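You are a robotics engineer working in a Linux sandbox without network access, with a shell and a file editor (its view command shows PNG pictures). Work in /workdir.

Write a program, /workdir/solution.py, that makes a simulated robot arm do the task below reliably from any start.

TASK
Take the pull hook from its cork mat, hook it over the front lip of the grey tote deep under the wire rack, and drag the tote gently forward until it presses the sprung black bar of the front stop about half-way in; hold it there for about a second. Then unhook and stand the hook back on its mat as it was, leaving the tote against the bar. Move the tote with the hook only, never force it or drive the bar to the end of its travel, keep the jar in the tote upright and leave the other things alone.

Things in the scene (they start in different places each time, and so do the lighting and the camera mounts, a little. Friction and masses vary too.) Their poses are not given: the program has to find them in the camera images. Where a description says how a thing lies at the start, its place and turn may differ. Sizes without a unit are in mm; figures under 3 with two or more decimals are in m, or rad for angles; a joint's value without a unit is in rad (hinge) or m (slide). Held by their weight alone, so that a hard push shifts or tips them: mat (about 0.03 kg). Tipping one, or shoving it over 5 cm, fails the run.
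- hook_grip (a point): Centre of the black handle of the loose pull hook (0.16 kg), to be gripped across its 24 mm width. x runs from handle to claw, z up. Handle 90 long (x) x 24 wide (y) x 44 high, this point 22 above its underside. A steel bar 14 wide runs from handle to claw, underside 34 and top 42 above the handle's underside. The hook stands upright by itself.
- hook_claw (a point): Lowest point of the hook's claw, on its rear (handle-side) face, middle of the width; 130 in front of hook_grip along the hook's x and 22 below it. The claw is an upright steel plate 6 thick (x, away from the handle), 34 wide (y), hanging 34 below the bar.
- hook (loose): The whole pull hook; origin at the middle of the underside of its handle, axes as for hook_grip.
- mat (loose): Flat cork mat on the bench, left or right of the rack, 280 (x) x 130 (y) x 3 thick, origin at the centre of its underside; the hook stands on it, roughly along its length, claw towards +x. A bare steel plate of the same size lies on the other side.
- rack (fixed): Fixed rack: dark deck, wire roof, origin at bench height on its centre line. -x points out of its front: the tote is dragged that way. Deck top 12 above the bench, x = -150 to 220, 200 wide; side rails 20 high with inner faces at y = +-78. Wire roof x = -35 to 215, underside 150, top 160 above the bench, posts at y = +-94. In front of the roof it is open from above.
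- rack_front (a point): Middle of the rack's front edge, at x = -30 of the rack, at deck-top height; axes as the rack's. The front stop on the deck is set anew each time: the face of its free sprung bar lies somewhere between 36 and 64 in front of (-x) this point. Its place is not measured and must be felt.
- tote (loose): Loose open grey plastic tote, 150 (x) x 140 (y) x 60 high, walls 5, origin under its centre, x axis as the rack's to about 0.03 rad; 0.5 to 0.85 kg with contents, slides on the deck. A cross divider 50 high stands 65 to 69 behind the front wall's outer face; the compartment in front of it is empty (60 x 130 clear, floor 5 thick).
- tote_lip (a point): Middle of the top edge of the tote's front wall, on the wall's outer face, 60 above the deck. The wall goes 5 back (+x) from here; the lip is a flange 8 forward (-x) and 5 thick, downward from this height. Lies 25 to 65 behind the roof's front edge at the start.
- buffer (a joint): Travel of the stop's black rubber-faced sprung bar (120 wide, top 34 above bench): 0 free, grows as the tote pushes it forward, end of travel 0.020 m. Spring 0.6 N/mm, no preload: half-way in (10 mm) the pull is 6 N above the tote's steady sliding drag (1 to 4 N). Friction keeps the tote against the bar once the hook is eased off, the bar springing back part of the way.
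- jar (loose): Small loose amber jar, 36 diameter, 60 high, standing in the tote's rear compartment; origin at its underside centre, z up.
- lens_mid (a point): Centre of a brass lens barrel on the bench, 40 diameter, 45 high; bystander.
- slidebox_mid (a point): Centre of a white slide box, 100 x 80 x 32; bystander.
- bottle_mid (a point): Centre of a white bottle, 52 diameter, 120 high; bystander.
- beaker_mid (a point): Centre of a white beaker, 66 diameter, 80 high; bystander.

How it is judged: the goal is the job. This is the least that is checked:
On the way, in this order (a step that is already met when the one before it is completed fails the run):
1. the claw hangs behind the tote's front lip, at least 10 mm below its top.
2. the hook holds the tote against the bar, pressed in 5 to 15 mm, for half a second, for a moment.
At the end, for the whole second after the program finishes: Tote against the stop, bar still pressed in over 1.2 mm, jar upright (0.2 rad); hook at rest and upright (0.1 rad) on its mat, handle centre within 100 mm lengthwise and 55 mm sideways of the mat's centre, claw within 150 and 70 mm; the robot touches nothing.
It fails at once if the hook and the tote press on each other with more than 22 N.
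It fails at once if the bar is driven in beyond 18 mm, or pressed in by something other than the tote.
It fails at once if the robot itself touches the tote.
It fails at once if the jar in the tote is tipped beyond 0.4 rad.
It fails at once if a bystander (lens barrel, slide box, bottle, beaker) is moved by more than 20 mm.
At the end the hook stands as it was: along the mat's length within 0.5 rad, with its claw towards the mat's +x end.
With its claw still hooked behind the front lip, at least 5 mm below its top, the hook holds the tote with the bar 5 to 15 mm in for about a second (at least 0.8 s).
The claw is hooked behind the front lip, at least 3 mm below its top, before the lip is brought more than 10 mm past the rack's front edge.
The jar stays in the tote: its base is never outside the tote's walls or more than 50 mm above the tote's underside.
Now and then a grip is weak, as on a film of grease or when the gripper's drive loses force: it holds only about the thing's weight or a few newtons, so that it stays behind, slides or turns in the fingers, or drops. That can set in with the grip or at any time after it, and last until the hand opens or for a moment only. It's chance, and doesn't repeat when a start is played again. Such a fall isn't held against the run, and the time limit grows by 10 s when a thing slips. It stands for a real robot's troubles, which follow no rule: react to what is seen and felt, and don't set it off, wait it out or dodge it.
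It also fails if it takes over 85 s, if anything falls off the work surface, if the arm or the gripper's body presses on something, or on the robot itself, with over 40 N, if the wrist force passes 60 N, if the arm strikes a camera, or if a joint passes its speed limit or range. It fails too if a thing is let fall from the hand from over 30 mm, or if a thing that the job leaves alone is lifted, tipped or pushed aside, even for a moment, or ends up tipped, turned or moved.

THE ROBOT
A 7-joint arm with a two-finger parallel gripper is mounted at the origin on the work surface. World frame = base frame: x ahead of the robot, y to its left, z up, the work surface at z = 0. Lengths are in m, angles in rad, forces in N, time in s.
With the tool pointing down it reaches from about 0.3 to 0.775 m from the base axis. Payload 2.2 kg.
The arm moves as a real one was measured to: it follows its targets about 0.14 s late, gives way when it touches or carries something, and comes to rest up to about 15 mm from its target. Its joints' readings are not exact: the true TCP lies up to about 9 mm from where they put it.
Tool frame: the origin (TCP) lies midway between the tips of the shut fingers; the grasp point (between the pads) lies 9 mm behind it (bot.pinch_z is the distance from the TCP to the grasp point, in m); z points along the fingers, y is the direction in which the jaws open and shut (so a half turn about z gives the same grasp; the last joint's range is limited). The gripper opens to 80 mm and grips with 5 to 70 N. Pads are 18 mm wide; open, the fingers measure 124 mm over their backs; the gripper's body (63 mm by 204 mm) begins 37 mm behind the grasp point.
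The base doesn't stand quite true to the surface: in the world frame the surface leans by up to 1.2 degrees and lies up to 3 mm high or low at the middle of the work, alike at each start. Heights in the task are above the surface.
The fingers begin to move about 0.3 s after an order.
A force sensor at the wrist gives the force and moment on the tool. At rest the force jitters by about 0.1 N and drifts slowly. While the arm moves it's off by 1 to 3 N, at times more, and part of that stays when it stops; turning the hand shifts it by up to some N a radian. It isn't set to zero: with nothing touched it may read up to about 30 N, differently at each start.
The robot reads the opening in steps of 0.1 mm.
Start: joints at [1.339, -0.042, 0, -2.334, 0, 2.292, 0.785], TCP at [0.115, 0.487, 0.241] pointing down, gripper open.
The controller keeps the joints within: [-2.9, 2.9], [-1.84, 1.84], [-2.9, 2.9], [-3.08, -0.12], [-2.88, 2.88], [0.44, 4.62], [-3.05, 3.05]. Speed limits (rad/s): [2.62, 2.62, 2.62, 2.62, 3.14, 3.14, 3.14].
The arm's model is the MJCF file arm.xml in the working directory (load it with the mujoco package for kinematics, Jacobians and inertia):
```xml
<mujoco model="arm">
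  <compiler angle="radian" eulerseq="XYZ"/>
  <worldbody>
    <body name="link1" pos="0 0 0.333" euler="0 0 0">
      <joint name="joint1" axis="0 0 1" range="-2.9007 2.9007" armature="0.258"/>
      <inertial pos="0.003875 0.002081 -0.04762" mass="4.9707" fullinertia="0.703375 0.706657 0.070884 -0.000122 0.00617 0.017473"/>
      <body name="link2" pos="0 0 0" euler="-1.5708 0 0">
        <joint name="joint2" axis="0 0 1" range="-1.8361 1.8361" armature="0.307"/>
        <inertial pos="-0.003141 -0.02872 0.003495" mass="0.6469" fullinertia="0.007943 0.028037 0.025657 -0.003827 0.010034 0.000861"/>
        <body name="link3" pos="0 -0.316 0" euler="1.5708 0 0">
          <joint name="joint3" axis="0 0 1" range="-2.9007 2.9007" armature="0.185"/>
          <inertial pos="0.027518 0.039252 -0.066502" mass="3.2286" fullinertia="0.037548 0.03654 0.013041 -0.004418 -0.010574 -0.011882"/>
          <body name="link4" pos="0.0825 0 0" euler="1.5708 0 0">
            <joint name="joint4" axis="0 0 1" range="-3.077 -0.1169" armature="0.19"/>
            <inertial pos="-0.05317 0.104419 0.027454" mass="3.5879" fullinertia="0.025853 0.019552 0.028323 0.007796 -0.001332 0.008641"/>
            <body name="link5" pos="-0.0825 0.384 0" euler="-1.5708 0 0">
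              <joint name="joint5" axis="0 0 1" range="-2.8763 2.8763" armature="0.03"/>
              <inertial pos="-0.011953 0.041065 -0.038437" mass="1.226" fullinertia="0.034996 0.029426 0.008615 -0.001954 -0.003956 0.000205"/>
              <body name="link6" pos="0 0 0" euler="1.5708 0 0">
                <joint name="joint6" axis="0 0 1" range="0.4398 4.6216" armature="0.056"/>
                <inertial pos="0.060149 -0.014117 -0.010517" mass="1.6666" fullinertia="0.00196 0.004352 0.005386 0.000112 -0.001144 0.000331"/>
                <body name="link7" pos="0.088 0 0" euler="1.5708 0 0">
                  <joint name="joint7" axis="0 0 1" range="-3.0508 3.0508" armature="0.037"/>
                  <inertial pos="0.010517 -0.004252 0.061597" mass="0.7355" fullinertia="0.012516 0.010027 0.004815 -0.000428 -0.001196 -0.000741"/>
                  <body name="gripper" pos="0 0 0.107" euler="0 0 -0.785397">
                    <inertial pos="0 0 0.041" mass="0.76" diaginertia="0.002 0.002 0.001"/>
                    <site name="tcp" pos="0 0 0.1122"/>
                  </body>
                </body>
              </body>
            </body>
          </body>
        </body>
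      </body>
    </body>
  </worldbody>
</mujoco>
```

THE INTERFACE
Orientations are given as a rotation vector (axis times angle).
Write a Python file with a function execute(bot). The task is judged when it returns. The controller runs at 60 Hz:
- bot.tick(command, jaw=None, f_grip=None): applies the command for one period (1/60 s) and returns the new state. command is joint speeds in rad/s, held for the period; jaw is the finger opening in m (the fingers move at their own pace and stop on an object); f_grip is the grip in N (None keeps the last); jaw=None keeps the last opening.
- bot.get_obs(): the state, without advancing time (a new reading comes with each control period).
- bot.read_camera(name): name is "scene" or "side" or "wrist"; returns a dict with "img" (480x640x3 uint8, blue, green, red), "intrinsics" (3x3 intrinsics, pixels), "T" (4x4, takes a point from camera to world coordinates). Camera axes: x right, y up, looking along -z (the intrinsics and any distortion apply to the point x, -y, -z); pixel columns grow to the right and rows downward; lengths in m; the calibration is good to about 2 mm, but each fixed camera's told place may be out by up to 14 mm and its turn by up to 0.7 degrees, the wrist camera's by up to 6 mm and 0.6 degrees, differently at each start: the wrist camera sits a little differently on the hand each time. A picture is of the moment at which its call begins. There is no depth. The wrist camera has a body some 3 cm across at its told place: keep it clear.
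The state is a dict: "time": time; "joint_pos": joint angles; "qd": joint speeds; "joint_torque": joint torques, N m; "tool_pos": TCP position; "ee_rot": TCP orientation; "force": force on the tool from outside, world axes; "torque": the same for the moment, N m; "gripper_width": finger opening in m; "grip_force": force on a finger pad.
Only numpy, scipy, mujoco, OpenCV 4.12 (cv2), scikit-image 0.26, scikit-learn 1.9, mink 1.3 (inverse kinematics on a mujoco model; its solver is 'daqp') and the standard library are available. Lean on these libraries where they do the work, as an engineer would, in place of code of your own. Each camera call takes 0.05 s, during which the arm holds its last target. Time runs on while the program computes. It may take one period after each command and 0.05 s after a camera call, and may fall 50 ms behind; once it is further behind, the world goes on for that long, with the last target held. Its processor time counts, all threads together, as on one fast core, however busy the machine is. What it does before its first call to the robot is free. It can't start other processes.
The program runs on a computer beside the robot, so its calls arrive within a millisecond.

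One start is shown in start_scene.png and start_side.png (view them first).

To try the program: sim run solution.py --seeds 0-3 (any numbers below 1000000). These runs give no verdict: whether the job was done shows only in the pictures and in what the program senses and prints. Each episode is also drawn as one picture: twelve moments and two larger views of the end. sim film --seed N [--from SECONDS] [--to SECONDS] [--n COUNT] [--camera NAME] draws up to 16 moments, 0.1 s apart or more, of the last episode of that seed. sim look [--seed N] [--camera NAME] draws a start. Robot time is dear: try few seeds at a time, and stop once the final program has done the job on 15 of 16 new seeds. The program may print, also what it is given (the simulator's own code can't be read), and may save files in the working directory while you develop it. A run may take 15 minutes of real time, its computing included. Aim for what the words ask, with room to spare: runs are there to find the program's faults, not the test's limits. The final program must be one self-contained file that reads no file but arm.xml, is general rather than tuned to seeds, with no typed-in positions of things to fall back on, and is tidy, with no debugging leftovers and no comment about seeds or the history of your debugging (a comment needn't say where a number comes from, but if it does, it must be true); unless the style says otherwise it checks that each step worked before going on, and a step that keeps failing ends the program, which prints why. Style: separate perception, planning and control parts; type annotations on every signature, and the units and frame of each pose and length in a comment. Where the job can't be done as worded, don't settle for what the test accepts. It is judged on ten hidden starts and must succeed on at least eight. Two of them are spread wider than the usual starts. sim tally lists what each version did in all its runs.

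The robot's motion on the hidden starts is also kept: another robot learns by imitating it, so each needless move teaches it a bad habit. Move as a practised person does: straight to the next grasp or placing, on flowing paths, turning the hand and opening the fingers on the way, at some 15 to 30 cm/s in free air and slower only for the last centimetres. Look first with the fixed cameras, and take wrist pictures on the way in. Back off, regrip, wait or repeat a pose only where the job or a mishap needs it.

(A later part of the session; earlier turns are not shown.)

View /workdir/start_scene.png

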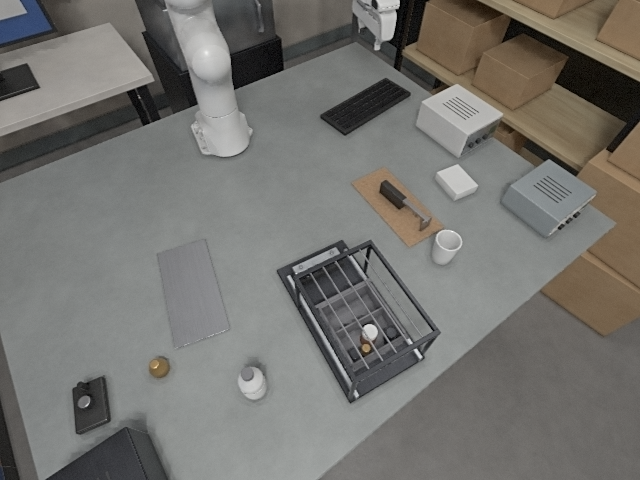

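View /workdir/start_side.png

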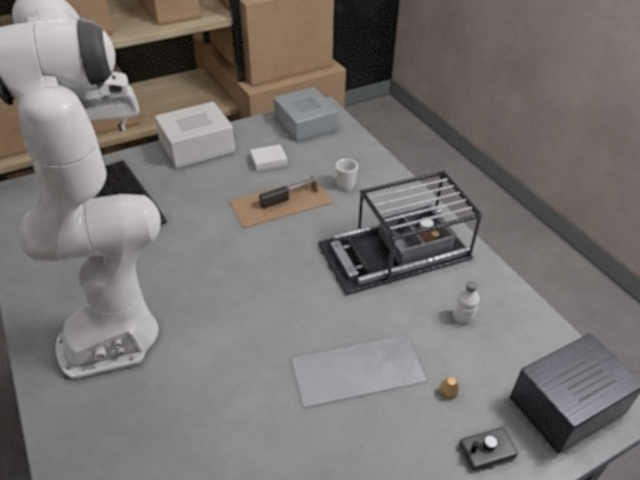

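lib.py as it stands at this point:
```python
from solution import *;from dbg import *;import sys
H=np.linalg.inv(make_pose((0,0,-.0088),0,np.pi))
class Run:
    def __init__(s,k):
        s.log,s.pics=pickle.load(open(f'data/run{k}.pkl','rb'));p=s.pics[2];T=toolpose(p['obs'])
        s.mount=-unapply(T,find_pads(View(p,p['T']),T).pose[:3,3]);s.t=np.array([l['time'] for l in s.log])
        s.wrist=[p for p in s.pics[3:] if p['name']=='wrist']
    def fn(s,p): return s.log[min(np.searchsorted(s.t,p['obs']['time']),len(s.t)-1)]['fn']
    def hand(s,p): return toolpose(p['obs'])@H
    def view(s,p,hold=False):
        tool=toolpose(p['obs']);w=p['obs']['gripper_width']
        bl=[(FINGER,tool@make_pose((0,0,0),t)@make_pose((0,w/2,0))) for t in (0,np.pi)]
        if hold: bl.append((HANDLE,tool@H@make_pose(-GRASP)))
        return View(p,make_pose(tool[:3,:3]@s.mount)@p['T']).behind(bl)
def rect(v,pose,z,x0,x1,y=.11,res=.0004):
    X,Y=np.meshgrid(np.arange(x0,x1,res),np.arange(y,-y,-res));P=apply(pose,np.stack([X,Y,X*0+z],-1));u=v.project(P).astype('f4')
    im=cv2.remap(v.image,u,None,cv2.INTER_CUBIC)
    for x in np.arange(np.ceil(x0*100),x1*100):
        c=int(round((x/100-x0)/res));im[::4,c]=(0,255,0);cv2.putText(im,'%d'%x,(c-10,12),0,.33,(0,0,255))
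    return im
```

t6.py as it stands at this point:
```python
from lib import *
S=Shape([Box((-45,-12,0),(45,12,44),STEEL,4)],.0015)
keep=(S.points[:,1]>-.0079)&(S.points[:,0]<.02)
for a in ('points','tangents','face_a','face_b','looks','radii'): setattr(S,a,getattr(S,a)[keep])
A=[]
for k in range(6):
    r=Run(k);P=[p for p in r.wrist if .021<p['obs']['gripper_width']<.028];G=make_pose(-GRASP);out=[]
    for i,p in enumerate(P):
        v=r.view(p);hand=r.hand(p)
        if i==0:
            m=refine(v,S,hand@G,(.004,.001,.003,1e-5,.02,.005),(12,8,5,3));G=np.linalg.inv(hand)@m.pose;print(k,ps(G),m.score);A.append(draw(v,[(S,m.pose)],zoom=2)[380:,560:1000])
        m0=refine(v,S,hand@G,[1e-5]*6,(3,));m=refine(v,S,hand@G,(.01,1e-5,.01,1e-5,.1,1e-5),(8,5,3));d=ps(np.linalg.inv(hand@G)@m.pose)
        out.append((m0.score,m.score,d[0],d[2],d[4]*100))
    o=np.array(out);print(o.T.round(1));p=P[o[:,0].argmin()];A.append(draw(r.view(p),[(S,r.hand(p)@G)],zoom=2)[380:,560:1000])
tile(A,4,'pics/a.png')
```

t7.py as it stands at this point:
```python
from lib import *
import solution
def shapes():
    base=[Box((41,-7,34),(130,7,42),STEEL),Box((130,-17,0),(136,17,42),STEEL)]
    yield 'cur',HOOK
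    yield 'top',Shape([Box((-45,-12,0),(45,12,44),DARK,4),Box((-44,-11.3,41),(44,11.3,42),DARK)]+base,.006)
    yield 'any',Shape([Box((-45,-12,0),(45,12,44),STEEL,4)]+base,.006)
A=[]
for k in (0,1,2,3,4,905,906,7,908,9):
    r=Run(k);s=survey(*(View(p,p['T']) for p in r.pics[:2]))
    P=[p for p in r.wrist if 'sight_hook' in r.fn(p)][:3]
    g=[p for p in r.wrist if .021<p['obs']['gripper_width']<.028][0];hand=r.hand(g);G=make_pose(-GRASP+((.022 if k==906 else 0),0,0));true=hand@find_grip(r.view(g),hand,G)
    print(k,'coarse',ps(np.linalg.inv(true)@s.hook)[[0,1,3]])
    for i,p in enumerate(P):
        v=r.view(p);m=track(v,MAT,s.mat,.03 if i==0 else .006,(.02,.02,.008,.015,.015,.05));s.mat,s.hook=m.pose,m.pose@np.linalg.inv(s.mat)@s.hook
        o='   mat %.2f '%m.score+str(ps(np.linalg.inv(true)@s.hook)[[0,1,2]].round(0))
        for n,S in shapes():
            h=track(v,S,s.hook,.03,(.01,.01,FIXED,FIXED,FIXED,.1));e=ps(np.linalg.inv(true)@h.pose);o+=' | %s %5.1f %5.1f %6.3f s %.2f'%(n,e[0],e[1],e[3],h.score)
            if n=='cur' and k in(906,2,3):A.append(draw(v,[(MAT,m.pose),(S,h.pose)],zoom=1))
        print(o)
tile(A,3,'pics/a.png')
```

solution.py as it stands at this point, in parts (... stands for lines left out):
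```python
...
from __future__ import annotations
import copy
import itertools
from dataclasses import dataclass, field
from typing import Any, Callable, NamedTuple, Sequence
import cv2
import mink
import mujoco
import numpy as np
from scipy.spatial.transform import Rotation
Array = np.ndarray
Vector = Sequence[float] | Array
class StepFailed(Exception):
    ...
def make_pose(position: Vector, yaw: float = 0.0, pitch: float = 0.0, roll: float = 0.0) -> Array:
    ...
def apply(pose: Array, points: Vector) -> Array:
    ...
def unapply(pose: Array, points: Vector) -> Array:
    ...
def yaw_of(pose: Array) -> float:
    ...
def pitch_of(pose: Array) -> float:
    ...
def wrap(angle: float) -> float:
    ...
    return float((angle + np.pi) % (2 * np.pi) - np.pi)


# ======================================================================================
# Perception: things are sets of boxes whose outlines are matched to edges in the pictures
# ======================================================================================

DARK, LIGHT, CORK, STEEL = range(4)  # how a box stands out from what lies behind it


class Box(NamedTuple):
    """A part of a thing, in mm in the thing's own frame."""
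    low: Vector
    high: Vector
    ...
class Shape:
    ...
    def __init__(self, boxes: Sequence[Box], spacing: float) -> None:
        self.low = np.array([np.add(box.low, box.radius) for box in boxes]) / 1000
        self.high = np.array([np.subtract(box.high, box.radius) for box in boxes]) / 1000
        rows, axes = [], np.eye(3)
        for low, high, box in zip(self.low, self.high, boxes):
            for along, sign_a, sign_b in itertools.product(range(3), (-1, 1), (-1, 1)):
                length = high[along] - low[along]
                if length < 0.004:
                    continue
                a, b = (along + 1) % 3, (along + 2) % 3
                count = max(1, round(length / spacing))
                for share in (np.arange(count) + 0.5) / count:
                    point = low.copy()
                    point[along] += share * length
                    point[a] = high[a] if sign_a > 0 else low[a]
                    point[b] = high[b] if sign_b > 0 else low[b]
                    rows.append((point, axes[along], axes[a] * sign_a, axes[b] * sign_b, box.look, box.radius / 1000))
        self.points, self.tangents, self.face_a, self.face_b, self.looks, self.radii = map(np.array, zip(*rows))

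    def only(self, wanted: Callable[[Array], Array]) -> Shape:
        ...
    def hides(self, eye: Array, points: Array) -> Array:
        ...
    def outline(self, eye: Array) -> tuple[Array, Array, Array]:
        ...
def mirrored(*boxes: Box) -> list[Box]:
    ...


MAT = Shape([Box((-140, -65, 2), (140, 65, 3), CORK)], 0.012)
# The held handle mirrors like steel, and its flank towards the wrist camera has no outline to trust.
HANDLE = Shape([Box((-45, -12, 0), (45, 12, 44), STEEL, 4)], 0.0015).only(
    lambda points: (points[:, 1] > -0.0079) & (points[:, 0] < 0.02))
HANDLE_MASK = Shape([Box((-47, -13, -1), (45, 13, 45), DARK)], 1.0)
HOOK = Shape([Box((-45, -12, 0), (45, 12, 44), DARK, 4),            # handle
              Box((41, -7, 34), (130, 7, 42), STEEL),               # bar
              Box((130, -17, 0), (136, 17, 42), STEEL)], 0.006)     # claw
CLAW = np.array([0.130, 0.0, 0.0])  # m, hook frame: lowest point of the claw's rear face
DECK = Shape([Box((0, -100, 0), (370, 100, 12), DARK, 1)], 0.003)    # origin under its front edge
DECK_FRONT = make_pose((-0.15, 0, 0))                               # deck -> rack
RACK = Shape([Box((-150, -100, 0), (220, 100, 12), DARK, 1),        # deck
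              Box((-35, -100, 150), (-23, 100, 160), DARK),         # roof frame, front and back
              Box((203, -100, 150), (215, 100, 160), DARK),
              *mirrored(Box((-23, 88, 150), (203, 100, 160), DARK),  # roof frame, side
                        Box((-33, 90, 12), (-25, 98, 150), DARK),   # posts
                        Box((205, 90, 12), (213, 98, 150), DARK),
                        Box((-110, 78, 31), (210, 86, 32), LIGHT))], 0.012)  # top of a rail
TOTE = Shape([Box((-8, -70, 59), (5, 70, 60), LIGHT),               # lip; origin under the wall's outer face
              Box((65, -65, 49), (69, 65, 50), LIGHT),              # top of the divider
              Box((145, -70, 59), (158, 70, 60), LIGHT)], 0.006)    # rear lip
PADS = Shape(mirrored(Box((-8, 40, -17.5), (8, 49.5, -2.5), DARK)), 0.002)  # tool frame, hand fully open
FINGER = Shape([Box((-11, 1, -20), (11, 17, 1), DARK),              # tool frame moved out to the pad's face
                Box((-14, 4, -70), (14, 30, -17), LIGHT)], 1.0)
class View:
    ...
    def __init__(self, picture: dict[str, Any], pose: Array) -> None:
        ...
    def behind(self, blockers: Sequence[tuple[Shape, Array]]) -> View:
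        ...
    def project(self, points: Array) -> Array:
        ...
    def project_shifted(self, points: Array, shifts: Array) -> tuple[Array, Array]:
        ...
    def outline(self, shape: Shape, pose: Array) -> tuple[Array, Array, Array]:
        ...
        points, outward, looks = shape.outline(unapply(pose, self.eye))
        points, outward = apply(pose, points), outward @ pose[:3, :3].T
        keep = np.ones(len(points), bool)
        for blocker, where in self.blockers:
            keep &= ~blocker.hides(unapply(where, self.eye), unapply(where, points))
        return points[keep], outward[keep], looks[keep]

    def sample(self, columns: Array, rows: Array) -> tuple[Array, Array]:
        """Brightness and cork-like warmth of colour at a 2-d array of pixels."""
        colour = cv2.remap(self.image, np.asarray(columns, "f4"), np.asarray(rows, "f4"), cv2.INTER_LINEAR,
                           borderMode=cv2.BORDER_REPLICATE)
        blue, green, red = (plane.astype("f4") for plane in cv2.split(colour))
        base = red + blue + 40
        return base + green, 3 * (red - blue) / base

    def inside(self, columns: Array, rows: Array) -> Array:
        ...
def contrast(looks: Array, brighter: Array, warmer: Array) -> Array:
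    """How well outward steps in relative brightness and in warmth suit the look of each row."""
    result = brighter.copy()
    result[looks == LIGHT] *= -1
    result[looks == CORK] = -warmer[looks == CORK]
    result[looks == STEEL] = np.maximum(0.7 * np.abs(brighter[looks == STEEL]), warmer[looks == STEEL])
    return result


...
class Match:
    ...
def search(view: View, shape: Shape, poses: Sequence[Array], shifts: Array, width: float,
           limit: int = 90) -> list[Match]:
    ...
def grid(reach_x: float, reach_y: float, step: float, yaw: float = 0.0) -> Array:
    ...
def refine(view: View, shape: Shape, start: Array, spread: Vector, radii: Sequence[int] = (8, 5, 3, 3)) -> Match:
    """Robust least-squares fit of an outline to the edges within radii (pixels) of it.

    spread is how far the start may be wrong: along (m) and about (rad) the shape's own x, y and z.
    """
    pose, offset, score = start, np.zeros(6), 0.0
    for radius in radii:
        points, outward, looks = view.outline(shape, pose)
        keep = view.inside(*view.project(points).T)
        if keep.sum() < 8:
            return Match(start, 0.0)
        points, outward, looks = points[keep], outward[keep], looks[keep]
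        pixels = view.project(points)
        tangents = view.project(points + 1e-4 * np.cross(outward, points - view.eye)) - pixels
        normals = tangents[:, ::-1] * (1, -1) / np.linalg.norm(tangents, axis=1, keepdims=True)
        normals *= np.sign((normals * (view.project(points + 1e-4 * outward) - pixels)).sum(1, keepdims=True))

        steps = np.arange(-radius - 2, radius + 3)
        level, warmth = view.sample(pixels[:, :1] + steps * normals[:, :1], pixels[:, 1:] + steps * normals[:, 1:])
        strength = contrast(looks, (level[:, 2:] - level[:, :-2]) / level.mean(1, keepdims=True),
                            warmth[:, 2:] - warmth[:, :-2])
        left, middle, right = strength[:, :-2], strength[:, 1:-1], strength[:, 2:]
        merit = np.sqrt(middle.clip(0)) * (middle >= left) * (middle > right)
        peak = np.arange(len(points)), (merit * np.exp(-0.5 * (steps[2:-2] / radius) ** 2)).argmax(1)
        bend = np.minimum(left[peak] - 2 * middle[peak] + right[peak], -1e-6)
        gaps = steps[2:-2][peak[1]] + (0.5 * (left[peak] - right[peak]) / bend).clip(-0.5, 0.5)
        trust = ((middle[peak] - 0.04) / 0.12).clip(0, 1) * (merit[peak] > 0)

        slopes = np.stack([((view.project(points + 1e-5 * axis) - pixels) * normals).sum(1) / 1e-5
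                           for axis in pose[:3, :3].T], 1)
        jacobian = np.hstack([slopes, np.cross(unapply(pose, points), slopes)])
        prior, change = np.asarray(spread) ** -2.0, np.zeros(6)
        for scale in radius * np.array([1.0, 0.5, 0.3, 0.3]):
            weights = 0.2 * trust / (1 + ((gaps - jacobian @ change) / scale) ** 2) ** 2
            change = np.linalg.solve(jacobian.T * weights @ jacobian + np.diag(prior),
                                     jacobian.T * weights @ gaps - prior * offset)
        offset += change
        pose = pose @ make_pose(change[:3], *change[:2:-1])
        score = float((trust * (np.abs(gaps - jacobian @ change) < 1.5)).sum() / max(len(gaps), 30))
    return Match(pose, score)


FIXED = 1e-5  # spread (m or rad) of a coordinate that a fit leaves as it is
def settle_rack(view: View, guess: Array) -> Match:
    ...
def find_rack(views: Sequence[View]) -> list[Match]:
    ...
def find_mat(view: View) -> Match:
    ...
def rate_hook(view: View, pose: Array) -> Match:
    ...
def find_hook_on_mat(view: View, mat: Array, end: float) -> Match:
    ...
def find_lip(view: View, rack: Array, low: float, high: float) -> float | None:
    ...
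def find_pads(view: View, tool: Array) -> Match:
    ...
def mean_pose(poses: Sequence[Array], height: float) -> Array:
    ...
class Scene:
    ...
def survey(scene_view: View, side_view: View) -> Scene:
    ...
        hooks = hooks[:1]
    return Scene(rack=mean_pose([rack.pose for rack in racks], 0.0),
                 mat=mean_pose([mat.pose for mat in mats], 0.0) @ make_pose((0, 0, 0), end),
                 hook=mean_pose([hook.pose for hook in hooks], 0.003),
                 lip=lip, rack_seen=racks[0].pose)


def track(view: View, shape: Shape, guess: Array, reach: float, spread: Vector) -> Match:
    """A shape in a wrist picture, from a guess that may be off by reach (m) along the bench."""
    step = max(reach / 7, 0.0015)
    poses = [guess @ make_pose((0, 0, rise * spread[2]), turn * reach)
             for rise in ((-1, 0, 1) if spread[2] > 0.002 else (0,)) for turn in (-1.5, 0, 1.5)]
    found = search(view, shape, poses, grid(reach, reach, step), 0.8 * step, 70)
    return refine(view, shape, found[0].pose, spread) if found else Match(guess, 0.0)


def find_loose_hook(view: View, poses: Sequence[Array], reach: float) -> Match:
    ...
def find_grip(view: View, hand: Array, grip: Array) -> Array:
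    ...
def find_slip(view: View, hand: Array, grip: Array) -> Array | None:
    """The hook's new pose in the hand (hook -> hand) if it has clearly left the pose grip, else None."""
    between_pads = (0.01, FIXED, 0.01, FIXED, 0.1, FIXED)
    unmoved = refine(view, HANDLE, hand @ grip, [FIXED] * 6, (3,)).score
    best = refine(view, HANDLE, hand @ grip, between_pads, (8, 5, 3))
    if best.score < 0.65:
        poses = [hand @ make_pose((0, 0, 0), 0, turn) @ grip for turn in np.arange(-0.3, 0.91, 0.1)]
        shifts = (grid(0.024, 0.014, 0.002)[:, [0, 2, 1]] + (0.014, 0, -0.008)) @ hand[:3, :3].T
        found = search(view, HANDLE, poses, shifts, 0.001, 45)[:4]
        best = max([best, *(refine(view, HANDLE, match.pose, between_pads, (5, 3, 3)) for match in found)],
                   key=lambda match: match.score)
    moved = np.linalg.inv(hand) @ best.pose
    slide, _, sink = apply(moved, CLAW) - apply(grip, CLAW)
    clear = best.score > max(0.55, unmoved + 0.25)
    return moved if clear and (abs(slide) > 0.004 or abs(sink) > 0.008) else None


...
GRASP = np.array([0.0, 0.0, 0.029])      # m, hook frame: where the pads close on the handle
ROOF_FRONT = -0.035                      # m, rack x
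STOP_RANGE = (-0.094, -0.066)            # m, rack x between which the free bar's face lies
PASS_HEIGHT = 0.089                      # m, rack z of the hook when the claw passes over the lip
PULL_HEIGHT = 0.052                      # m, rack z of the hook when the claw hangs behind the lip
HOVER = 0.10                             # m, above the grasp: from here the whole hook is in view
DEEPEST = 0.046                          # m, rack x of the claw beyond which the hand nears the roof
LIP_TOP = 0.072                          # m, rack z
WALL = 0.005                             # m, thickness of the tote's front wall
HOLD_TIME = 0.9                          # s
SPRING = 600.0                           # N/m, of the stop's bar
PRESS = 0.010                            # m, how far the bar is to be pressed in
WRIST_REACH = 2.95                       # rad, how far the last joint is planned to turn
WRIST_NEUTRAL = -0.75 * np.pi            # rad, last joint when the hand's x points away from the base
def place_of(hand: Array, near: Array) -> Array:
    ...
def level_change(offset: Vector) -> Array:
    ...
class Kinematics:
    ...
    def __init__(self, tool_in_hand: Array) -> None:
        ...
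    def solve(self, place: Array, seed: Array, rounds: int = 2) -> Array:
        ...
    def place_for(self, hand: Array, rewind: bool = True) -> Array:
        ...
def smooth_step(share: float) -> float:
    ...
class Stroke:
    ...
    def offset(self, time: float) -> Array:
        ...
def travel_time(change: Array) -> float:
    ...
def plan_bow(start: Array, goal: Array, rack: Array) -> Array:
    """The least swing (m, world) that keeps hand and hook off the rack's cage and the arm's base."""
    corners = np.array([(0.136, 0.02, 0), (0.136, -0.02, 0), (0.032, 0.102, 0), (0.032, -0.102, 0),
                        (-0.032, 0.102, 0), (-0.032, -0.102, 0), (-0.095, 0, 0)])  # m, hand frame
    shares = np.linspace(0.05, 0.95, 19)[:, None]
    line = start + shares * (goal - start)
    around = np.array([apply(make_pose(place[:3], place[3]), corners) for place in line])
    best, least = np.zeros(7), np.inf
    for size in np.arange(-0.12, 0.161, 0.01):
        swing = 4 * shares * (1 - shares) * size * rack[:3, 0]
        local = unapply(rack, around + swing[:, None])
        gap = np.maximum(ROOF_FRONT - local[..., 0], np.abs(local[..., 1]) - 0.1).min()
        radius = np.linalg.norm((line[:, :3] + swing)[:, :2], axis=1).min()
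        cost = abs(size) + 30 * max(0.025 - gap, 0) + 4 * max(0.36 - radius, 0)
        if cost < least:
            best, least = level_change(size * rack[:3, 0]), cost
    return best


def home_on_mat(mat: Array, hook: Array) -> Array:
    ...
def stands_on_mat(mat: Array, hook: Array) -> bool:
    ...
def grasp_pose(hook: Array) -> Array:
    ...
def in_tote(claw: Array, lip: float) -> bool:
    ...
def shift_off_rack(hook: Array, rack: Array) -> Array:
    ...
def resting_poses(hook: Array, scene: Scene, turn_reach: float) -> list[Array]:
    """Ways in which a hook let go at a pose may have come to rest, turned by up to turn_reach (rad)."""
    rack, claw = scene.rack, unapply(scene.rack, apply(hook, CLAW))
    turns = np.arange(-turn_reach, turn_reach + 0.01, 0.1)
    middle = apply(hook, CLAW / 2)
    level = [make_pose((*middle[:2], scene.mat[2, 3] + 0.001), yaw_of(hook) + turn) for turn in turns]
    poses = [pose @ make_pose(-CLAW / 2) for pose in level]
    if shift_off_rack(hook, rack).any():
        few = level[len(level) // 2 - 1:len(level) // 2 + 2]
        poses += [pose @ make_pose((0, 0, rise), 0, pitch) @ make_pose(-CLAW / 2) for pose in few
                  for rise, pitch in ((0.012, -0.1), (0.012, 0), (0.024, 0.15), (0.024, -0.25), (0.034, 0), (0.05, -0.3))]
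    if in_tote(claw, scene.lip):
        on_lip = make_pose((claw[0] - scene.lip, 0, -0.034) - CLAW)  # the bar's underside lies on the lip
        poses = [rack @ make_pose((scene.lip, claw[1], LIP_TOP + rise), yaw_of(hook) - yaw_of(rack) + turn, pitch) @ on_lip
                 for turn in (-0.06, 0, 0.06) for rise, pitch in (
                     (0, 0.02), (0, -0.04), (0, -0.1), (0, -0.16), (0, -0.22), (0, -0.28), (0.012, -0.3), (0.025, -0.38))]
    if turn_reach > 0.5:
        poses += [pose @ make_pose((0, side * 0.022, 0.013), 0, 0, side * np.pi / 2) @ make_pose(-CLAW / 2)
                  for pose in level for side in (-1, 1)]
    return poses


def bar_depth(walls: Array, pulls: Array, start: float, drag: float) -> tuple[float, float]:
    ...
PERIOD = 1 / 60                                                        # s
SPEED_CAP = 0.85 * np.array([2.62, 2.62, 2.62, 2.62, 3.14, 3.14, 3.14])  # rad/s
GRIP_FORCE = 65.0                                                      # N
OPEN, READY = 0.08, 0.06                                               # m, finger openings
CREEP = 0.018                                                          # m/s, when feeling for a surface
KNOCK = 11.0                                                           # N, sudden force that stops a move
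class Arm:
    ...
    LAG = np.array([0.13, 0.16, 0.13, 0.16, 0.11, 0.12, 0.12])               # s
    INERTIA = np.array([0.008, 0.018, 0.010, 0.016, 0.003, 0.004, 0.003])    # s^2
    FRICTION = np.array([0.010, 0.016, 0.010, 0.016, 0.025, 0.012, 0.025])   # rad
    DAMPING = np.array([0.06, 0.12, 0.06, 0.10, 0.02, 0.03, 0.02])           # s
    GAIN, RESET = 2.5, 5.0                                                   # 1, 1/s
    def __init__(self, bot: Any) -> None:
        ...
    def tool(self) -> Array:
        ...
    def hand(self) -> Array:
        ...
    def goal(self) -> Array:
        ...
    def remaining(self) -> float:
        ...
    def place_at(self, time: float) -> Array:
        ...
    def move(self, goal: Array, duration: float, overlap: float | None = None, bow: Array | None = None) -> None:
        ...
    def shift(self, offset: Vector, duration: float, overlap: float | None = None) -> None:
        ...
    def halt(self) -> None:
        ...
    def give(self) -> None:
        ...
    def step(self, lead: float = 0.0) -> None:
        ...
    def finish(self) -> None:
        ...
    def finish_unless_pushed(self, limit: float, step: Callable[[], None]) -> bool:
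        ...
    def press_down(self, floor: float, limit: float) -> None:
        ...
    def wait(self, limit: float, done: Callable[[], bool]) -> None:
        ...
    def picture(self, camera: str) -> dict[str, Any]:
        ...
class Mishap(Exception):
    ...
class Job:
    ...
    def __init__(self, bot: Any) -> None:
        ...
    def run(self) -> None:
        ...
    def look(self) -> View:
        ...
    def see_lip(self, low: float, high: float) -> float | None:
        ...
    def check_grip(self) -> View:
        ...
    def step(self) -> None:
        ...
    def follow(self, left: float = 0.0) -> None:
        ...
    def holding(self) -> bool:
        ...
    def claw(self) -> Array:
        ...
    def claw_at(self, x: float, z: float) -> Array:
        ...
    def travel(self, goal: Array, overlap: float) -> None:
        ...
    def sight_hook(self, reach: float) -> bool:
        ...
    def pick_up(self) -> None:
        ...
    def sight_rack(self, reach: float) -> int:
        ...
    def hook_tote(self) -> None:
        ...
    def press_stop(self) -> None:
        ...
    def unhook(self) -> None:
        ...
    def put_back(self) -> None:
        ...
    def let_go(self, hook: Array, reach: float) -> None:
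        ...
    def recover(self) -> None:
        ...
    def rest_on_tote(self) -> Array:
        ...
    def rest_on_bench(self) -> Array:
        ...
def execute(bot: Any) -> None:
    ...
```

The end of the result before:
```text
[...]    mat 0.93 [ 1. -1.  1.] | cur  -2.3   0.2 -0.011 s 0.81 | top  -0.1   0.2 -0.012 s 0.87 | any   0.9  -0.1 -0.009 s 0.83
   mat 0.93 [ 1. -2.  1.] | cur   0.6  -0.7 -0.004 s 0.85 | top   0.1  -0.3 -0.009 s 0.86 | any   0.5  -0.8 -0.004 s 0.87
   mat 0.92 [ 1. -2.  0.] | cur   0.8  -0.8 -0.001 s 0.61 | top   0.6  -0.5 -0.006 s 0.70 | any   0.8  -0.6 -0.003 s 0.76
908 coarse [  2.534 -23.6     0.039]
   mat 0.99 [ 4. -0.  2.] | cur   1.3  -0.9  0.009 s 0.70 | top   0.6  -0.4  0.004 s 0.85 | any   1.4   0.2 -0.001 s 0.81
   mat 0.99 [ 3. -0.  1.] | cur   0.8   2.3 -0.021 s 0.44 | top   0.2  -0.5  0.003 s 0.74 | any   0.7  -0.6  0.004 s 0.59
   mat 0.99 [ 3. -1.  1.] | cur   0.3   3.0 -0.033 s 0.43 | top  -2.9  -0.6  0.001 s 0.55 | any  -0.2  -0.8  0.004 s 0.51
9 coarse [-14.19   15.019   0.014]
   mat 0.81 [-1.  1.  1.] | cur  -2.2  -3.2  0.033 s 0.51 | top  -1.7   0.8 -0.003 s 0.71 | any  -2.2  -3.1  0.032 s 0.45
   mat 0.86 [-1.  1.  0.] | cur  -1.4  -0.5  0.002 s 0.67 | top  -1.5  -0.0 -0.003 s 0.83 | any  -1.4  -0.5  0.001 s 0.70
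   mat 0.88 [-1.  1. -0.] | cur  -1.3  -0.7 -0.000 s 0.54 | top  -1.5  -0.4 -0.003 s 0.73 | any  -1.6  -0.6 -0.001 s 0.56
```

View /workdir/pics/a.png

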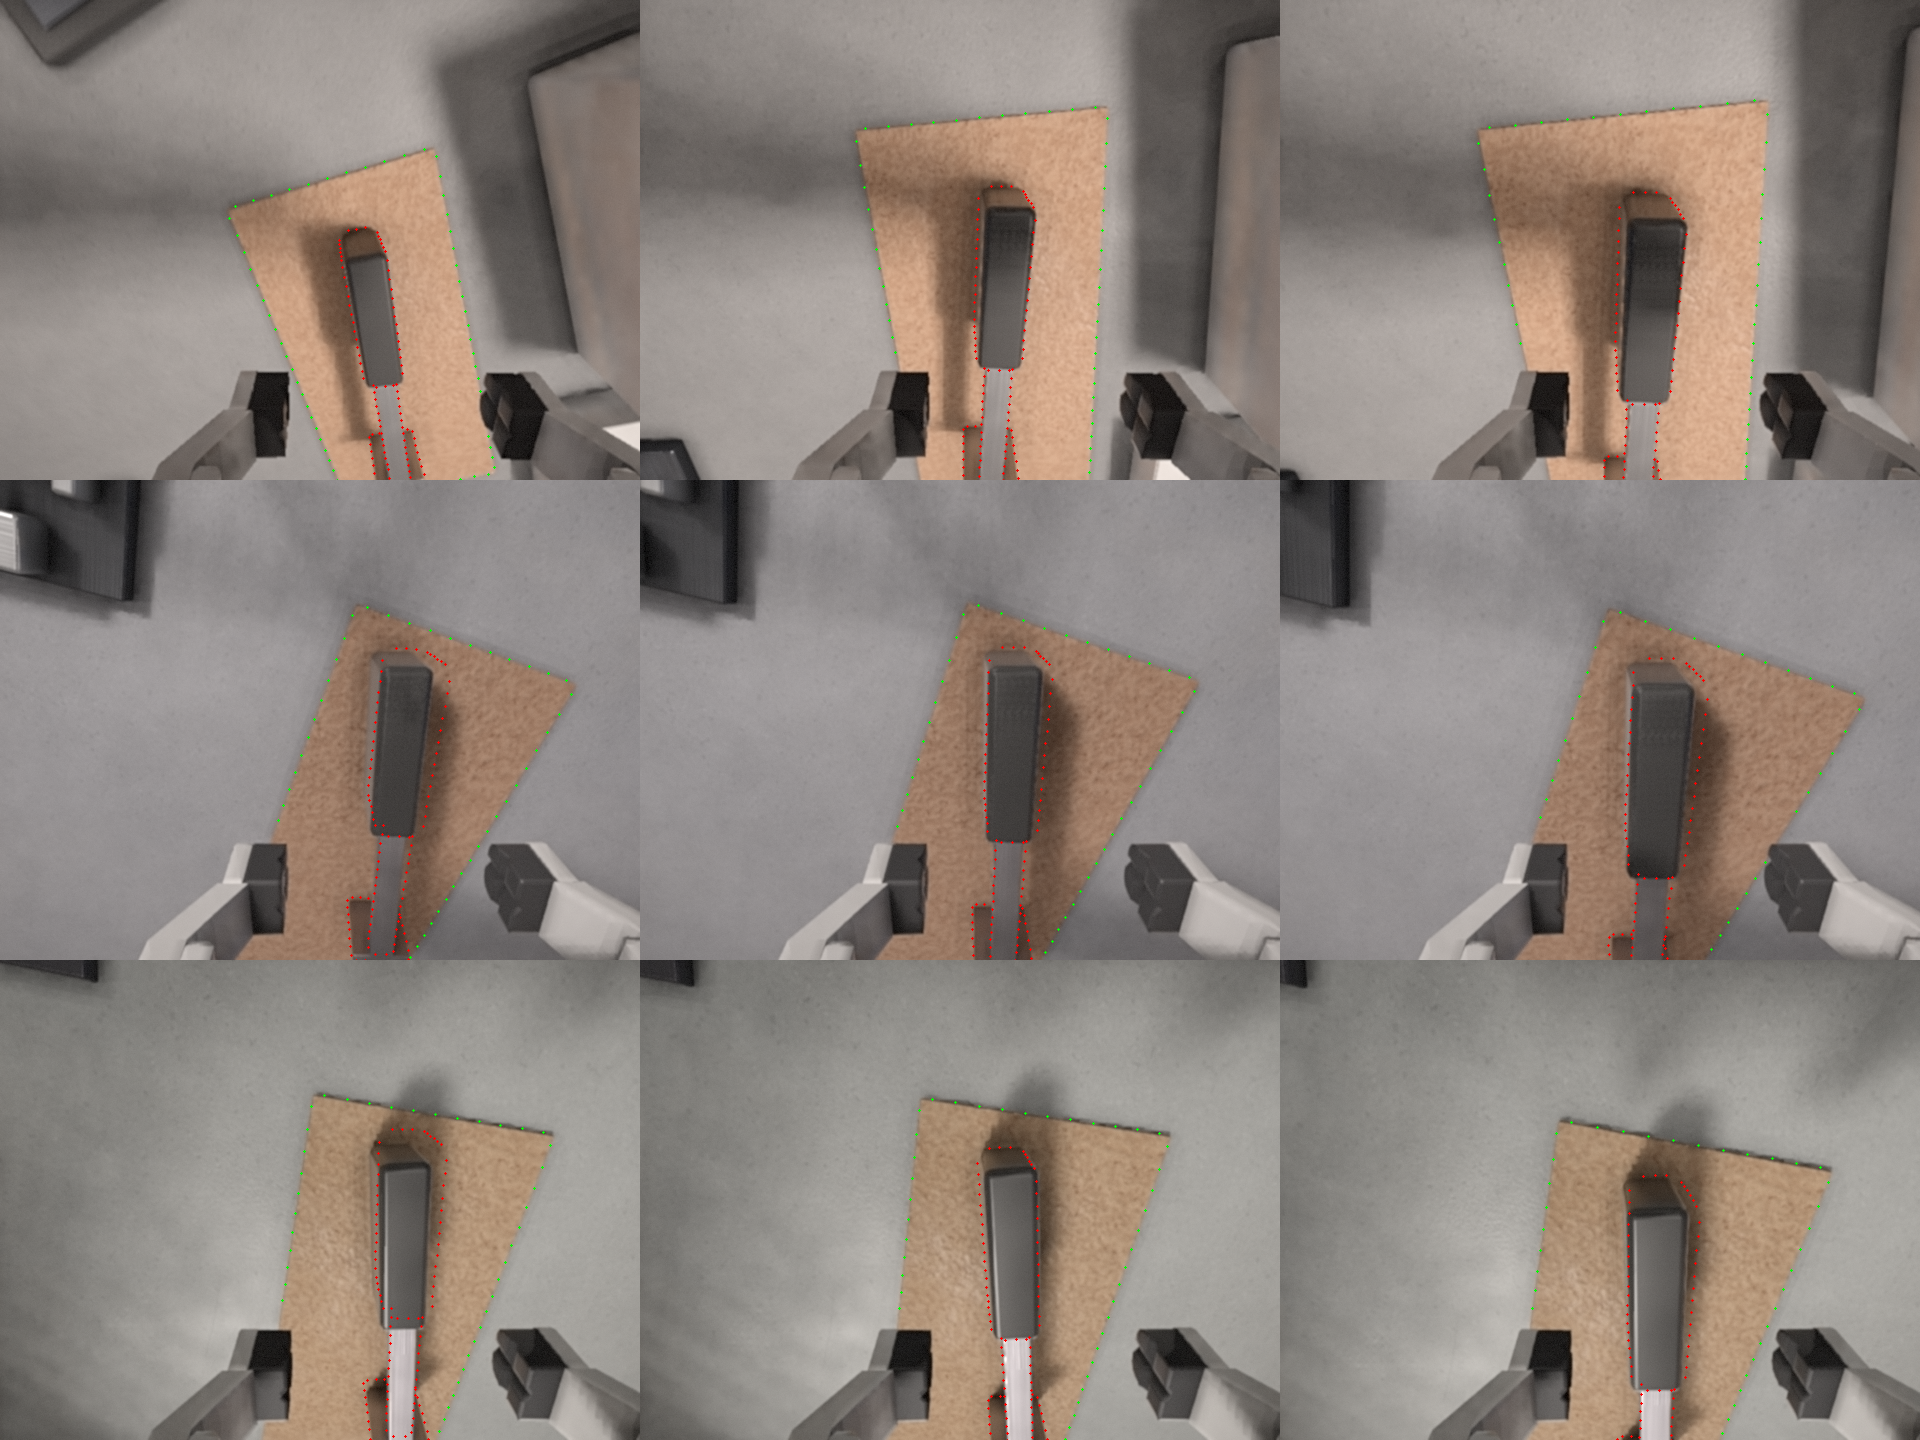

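```bash
cd /workdir; python - <<'E'
def rep(a,b):
    global s
    assert a in s,a
    s=s.replace(a,b)
s=open('part1.py').read()
rep("count = max(1, round(length / spacing))","count = round(length / spacing) + (4 if length > 0.012 else 1)  # short edges count too")
rep("DARK, LIGHT, CORK, STEEL = range(4)","DARK, LIGHT, CORK, STEEL, BLACK = range(5)")
rep("    result[looks == STEEL] =","    result[looks == BLACK] += 0.7 * warmer[looks == BLACK].clip(0)\n    result[looks == STEEL] =")
rep('''HOOK = Shape([Box((-45, -12, 0), (45, 12, 44), DARK, 4),            # handle
              Box((41, -7, 34), (130, 7, 42), STEEL),               # bar
              Box((130, -17, 0), (136, 17, 42), STEEL)], 0.006)     # claw
''','''BAR_AND_CLAW = [Box((41, -7, 34), (130, 7, 42), STEEL), Box((130, -17, 0), (136, 17, 42), STEEL)]
HOOK = Shape([Box((-45, -12, 0), (45, 12, 44), DARK, 4), *BAR_AND_CLAW], 0.006)
# From the wrist, just above it, only the top of the standing hook's handle looks black.
HOOK_TOP = Shape([Box((-44.5, -11.5, 41), (44.5, 11.5, 42), BLACK), *BAR_AND_CLAW], 0.008)
''')
open('part1.py','w').write(s)
s=open('part2.py').read()
rep('''for turn in (-1.5, 0, 1.5)]
    found = search(view, shape, poses, grid(reach, reach, step), 0.8 * step, 70)
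    return refine(view, shape, found[0].pose, spread) if found else Match(guess, 0.0)''','''for turn in turns]
    found = search(view, shape, poses, grid(reach, reach, step), 0.8 * step, 80)
    fits = [refine(view, shape, match.pose, spread) for match in found[:2]]
    return max(fits, key=lambda match: match.score, default=Match(guess, 0.0))''')
rep("turn * reach)","turn)")
rep("reach: float, spread: Vector) -> Match:","reach: float, spread: Vector,\n          turns: Vector = (-0.03, 0.0, 0.03)) -> Match:")
rep("may be off by reach (m) along the bench.\"\"\"\n    step","may be off by reach (m) and turns (rad).\"\"\"\n    step")
rep('''    moved = np.linalg.inv(hand) @ best.pose
    slide, _, sink = apply(moved, CLAW) - apply(grip, CLAW)
    clear = best.score > max(0.55, unmoved + 0.25)
    return moved if clear and (abs(slide) > 0.004 or abs(sink) > 0.008) else None
''','''    points, outward, _ = view.outline(HANDLE, hand @ grip)
    pixels, normals = view.edge_pixels(points, outward)
    shifted = view.project(apply(best.pose, unapply(hand @ grip, points)))
    strayed = np.abs(((shifted - pixels) * normals).sum(1))[view.inside(*pixels.T)]  # pixels
    clear = best.score > max(0.55, unmoved + 0.25) and np.percentile(strayed, 90) > 5
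    find_slip.dbg=(unmoved,best.score,np.percentile(strayed, 90))
    return np.linalg.inv(hand) @ best.pose if clear else None
''')
rep('''    best, least = np.zeros(7), np.inf
    for size in np.arange(-0.12, 0.161, 0.01):
        swing = 4 * shares * (1 - shares) * size * rack[:3, 0]
        local = unapply(rack, around + swing[:, None])
        gap = np.maximum(ROOF_FRONT - local[..., 0], np.abs(local[..., 1]) - 0.1).min()
        radius = np.linalg.norm((line[:, :3] + swing)[:, :2], axis=1).min()
        cost = abs(size) + 30 * max(0.025 - gap, 0) + 4 * max(0.36 - radius, 0)
        if cost < least:
            best, least = level_change(size * rack[:3, 0]), cost
    return best
''','''
    def cost(size: float) -> float:
        swing = 4 * shares * (1 - shares) * size * rack[:3, 0]
        local = unapply(rack, around + swing[:, None])
        gaps = np.maximum(ROOF_FRONT - local[..., 0], np.abs(local[..., 1]) - 0.1).min(1)
        radii = np.linalg.norm((line[:, :3] + swing)[:, :2], axis=1)
        return (abs(size) + 30 * (min(0.025, gaps[0], gaps[-1]) - gaps.min()).clip(0)
                + 4 * (min(0.36, radii[0], radii[-1]) - radii.min()).clip(0))

    sizes = np.linspace(-0.3, 0.3, 31) * min(np.linalg.norm((goal - start)[:2]), 0.5)
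    return level_change(min(sizes, key=cost) * rack[:3, 0])
''')
rep("np.linspace(0.05, 0.95, 19)","np.linspace(0, 1, 21)")
open('part2.py','w').write(s)
s=open('part1.py').read()
rep('''        pixels = view.project(points)
        tangents = view.project(points + 1e-4 * np.cross(outward, points - view.eye)) - pixels
        normals = tangents[:, ::-1] * (1, -1) / np.linalg.norm(tangents, axis=1, keepdims=True)
        normals *= np.sign((normals * (view.project(points + 1e-4 * outward) - pixels)).sum(1, keepdims=True))
''','''        pixels, normals = view.edge_pixels(points, outward)
''')
rep('''    def sample(self''','''    def edge_pixels(self, points: Array, outward: Array) -> tuple[Array, Array]:
        """Pixels of outline points (m, world), and the outline's outward unit normals in the picture."""
        pixels = self.project(points)
        tangents = self.project(points + 1e-4 * np.cross(outward, points - self.eye)) - pixels
        normals = tangents[:, ::-1] * (1, -1) / np.linalg.norm(tangents, axis=1, keepdims=True)
        sides = (normals * (self.project(points + 1e-4 * outward) - pixels)).sum(1, keepdims=True)
        return pixels, normals * np.sign(sides)

    def sample(self''')
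open('part1.py','w').write(s)
E
cat part1.py part2.py part3.py > solution.py
python - <<'E'
s=open('t7.py').read()
a=s.index('def shapes');b=s.index('A=[]')
s=s[:a]+'''def shapes():
    yield 'top',HOOK_TOP
    yield 'b',Shape([Box((-44, -11, 42), (44, 11, 43), BLACK), *BAR_AND_CLAW], 0.008)
'''+s[b:]
s=s.replace("s.hook,.03,(.01,.01,FIXED,FIXED,FIXED,.1))","s.hook,.018,(.01,.01,FIXED,FIXED,FIXED,.1),np.arange(-.09,.1,.03))").replace("n=='cur'","n=='top'")
open('t7.py','w').write(s)
E
python t7.py
cat > t6.py <<'E'
from lib import *
for k in map(int,sys.argv[1:]):
    r=Run(k);G=None;out=[]
    for p in r.wrist:
        if not .021<p['obs']['gripper_width']<.028: G=None;continue
        v=r.view(p);hand=r.hand(p)
        if G is None:
            if p['obs']['time']>15: break
            G=find_grip(v,hand,make_pose(-GRASP+((.022 if k==906 and p['obs']['time']<7 else 0),0,0)));continue
        m=find_slip(v,hand,G);out.append((*find_slip.dbg,m is not None))
    o=np.array(out);print(k,'unmoved min %.2f best min %.2f stray max %.1f med %.1f alarms %d/%d'%(o[:,0].min(),o[:,1].min(),o[:,2].max(),np.median(o[:,2]),o[:,3].sum(),len(o)))
E
python t6.py 0 1 2 3 4 905 906 7 908 9
```

```text
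0 coarse [17.05  -3.557 -0.019]
   mat 0.98 [-0.  1. -1.] | top  -1.1   0.7 -0.004 s 0.81 | b  -1.6   0.5 -0.002 s 0.77
   mat 0.99 [-0.  1. -1.] | top  -1.0   0.9 -0.005 s 0.87 | b  -1.7   0.7 -0.004 s 0.82
   mat 0.98 [ 0.  1. -1.] | top  -1.1   0.9 -0.005 s 0.85 | b  -1.8   0.6 -0.003 s 0.92
1 coarse [ -2.541 -12.913  -0.012]
   mat 0.87 [-1.  1.  1.] | top  -1.3   1.0 -0.009 s 0.88 | b  -1.9   1.1 -0.009 s 0.89
   mat 0.85 [-0.  1.  1.] | top  -0.2   0.2 -0.006 s 0.86 | b  -0.8   0.1 -0.005 s 0.88
   mat 0.90 [-0.  1.  0.] | top  -0.2   0.3 -0.005 s 0.90 | b  -1.0   0.2 -0.004 s 0.90
2 coarse [-1.331 -0.627  0.039]
   mat 0.95 [-1. -8.  1.] | top   0.9   1.3 -0.003 s 0.90 | b   0.1   1.3 -0.004 s 0.97
   mat 0.96 [-2. -9.  0.] | top   1.0   0.8 -0.004 s 0.85 | b   0.3   0.7 -0.003 s 0.92
   mat 0.95 [-2. -9. -1.] | top   1.0   0.5 -0.006 s 0.86 | b   0.2   0.4 -0.005 s 0.88
3 coarse [ 0.605 -0.733 -0.016]
   mat 1.00 [1. 2. 0.] | top  -0.9   1.5 -0.007 s 0.75 | b  -1.7   1.2 -0.005 s 0.75
   mat 1.00 [ 1.  2. -0.] | top  -0.8   1.6 -0.008 s 0.83 | b  -1.5   1.6 -0.007 s 0.83
   mat 1.00 [ 1.  2. -0.] | top  -0.8   1.6 -0.006 s 0.77 | b  -1.6   1.5 -0.006 s 0.87
4 coarse [-20.964   0.574  -0.008]
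   mat 0.96 [-1.  2.  0.] | top   0.1   0.8 -0.012 s 0.79 | b  -0.4   0.9 -0.012 s 0.77
   mat 0.97 [-1.  2. -0.] | top   0.2   0.4 -0.010 s 0.76 | b  -0.3   0.3 -0.009 s 0.78
   mat 0.96 [-1.  2. -1.] | top  -0.0   0.2 -0.009 s 0.79 | b  -0.7   0.1 -0.007 s 0.81
905 coarse [-5.338  6.73   0.015]
   mat 0.88 [-0. -0.  1.] | top  -0.5  -0.1 -0.010 s 0.82 | b  -0.8  -0.0 -0.011 s 0.86
   mat 0.90 [-1. -0.  0.] | top  -0.5  -0.3 -0.010 s 0.85 | b  -1.1  -0.3 -0.011 s 0.86
   mat 0.86 [-1. -0. -0.] | top  -0.6  -0.4 -0.011 s 0.85 | b  -1.2  -0.3 -0.012 s 0.77
906 coarse [ -5.832 -12.785   0.019]
   mat 0.99 [-1. -1.  1.] | top  -1.5  -1.5  0.039 s 0.85 | b  -2.2  -1.8  0.040 s 0.89
   mat 1.00 [-1. -1. -0.] | top  -1.2  -1.2  0.037 s 0.91 | b  -1.9  -1.3  0.037 s 0.93
   mat 0.99 [-1. -1.  0.] | top  -1.5  -1.3  0.036 s 0.88 | b  -2.1  -1.5  0.037 s 0.92
7 coarse [-16.309  11.142   0.001]
   mat 0.94 [ 1. -1.  1.] | top   0.1   0.2 -0.012 s 0.94 | b  -0.7   0.3 -0.012 s 0.96
   mat 0.93 [ 1. -1.  1.] | top   0.1  -0.1 -0.011 s 0.92 | b  -0.4  -0.2 -0.009 s 0.96
   mat 0.95 [ 0. -2.  0.] | top   0.1  -0.5 -0.008 s 0.83 | b  -0.6  -0.5 -0.007 s 0.84
908 coarse [  2.215 -23.125   0.017]
   mat 1.00 [4. 0. 2.] | top   0.1  -0.5  0.004 s 0.82 | b  -0.4  -0.5  0.004 s 0.82
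   mat 1.00 [3. 0. 2.] | top  -0.2  -0.5  0.003 s 0.75 | b  -0.8  -0.8  0.005 s 0.77
   mat 0.99 [ 3. -0.  1.] | top  -0.7  -0.6  0.001 s 0.78 | b  -1.4  -0.9  0.003 s 0.80
9 coarse [-14.126  14.678   0.024]
   mat 0.81 [-0.  1.  0.] | top  -1.0   0.4 -0.000 s 0.83 | b  -1.8   0.7 -0.003 s 0.89
   mat 0.85 [-1.  0.  0.] | top  -1.0   0.1 -0.004 s 0.89 | b  -1.8   0.1 -0.003 s 0.97
   mat 0.86 [-0.  0. -1.] | top  -0.9  -0.1 -0.004 s 0.90 | b  -1.6  -0.2 -0.004 s 0.91
0 unmoved min 0.68 best min 0.75 stray max 4.8 med 0.9 alarms 0/39
1 unmoved min 0.57 best min 0.67 stray max 5.1 med 0.6 alarms 0/35
2 unmoved min 0.36 best min 0.70 stray max 5.0 med 4.2 alarms 0/35
3 unmoved min 0.44 best min 0.76 stray max 5.9 med 2.2 alarms 0/42
4 unmoved min 0.77 best min 0.71 stray max 3.0 med 0.5 alarms 0/33
905 unmoved min 0.28 best min 0.68 stray max 7.0 med 5.6 alarms 32/35
906 unmoved min 0.30 best min 0.68 stray max 3.9 med 1.5 alarms 0/41
7 unmoved min 0.50 best min 0.63 stray max 3.2 med 0.6 alarms 0/36
908 unmoved min 0.59 best min 0.67 stray max 4.5 med 1.0 alarms 0/19
9 unmoved min 0.65 best min 0.66 stray max 4.8 med 1.2 alarms 0/31
```

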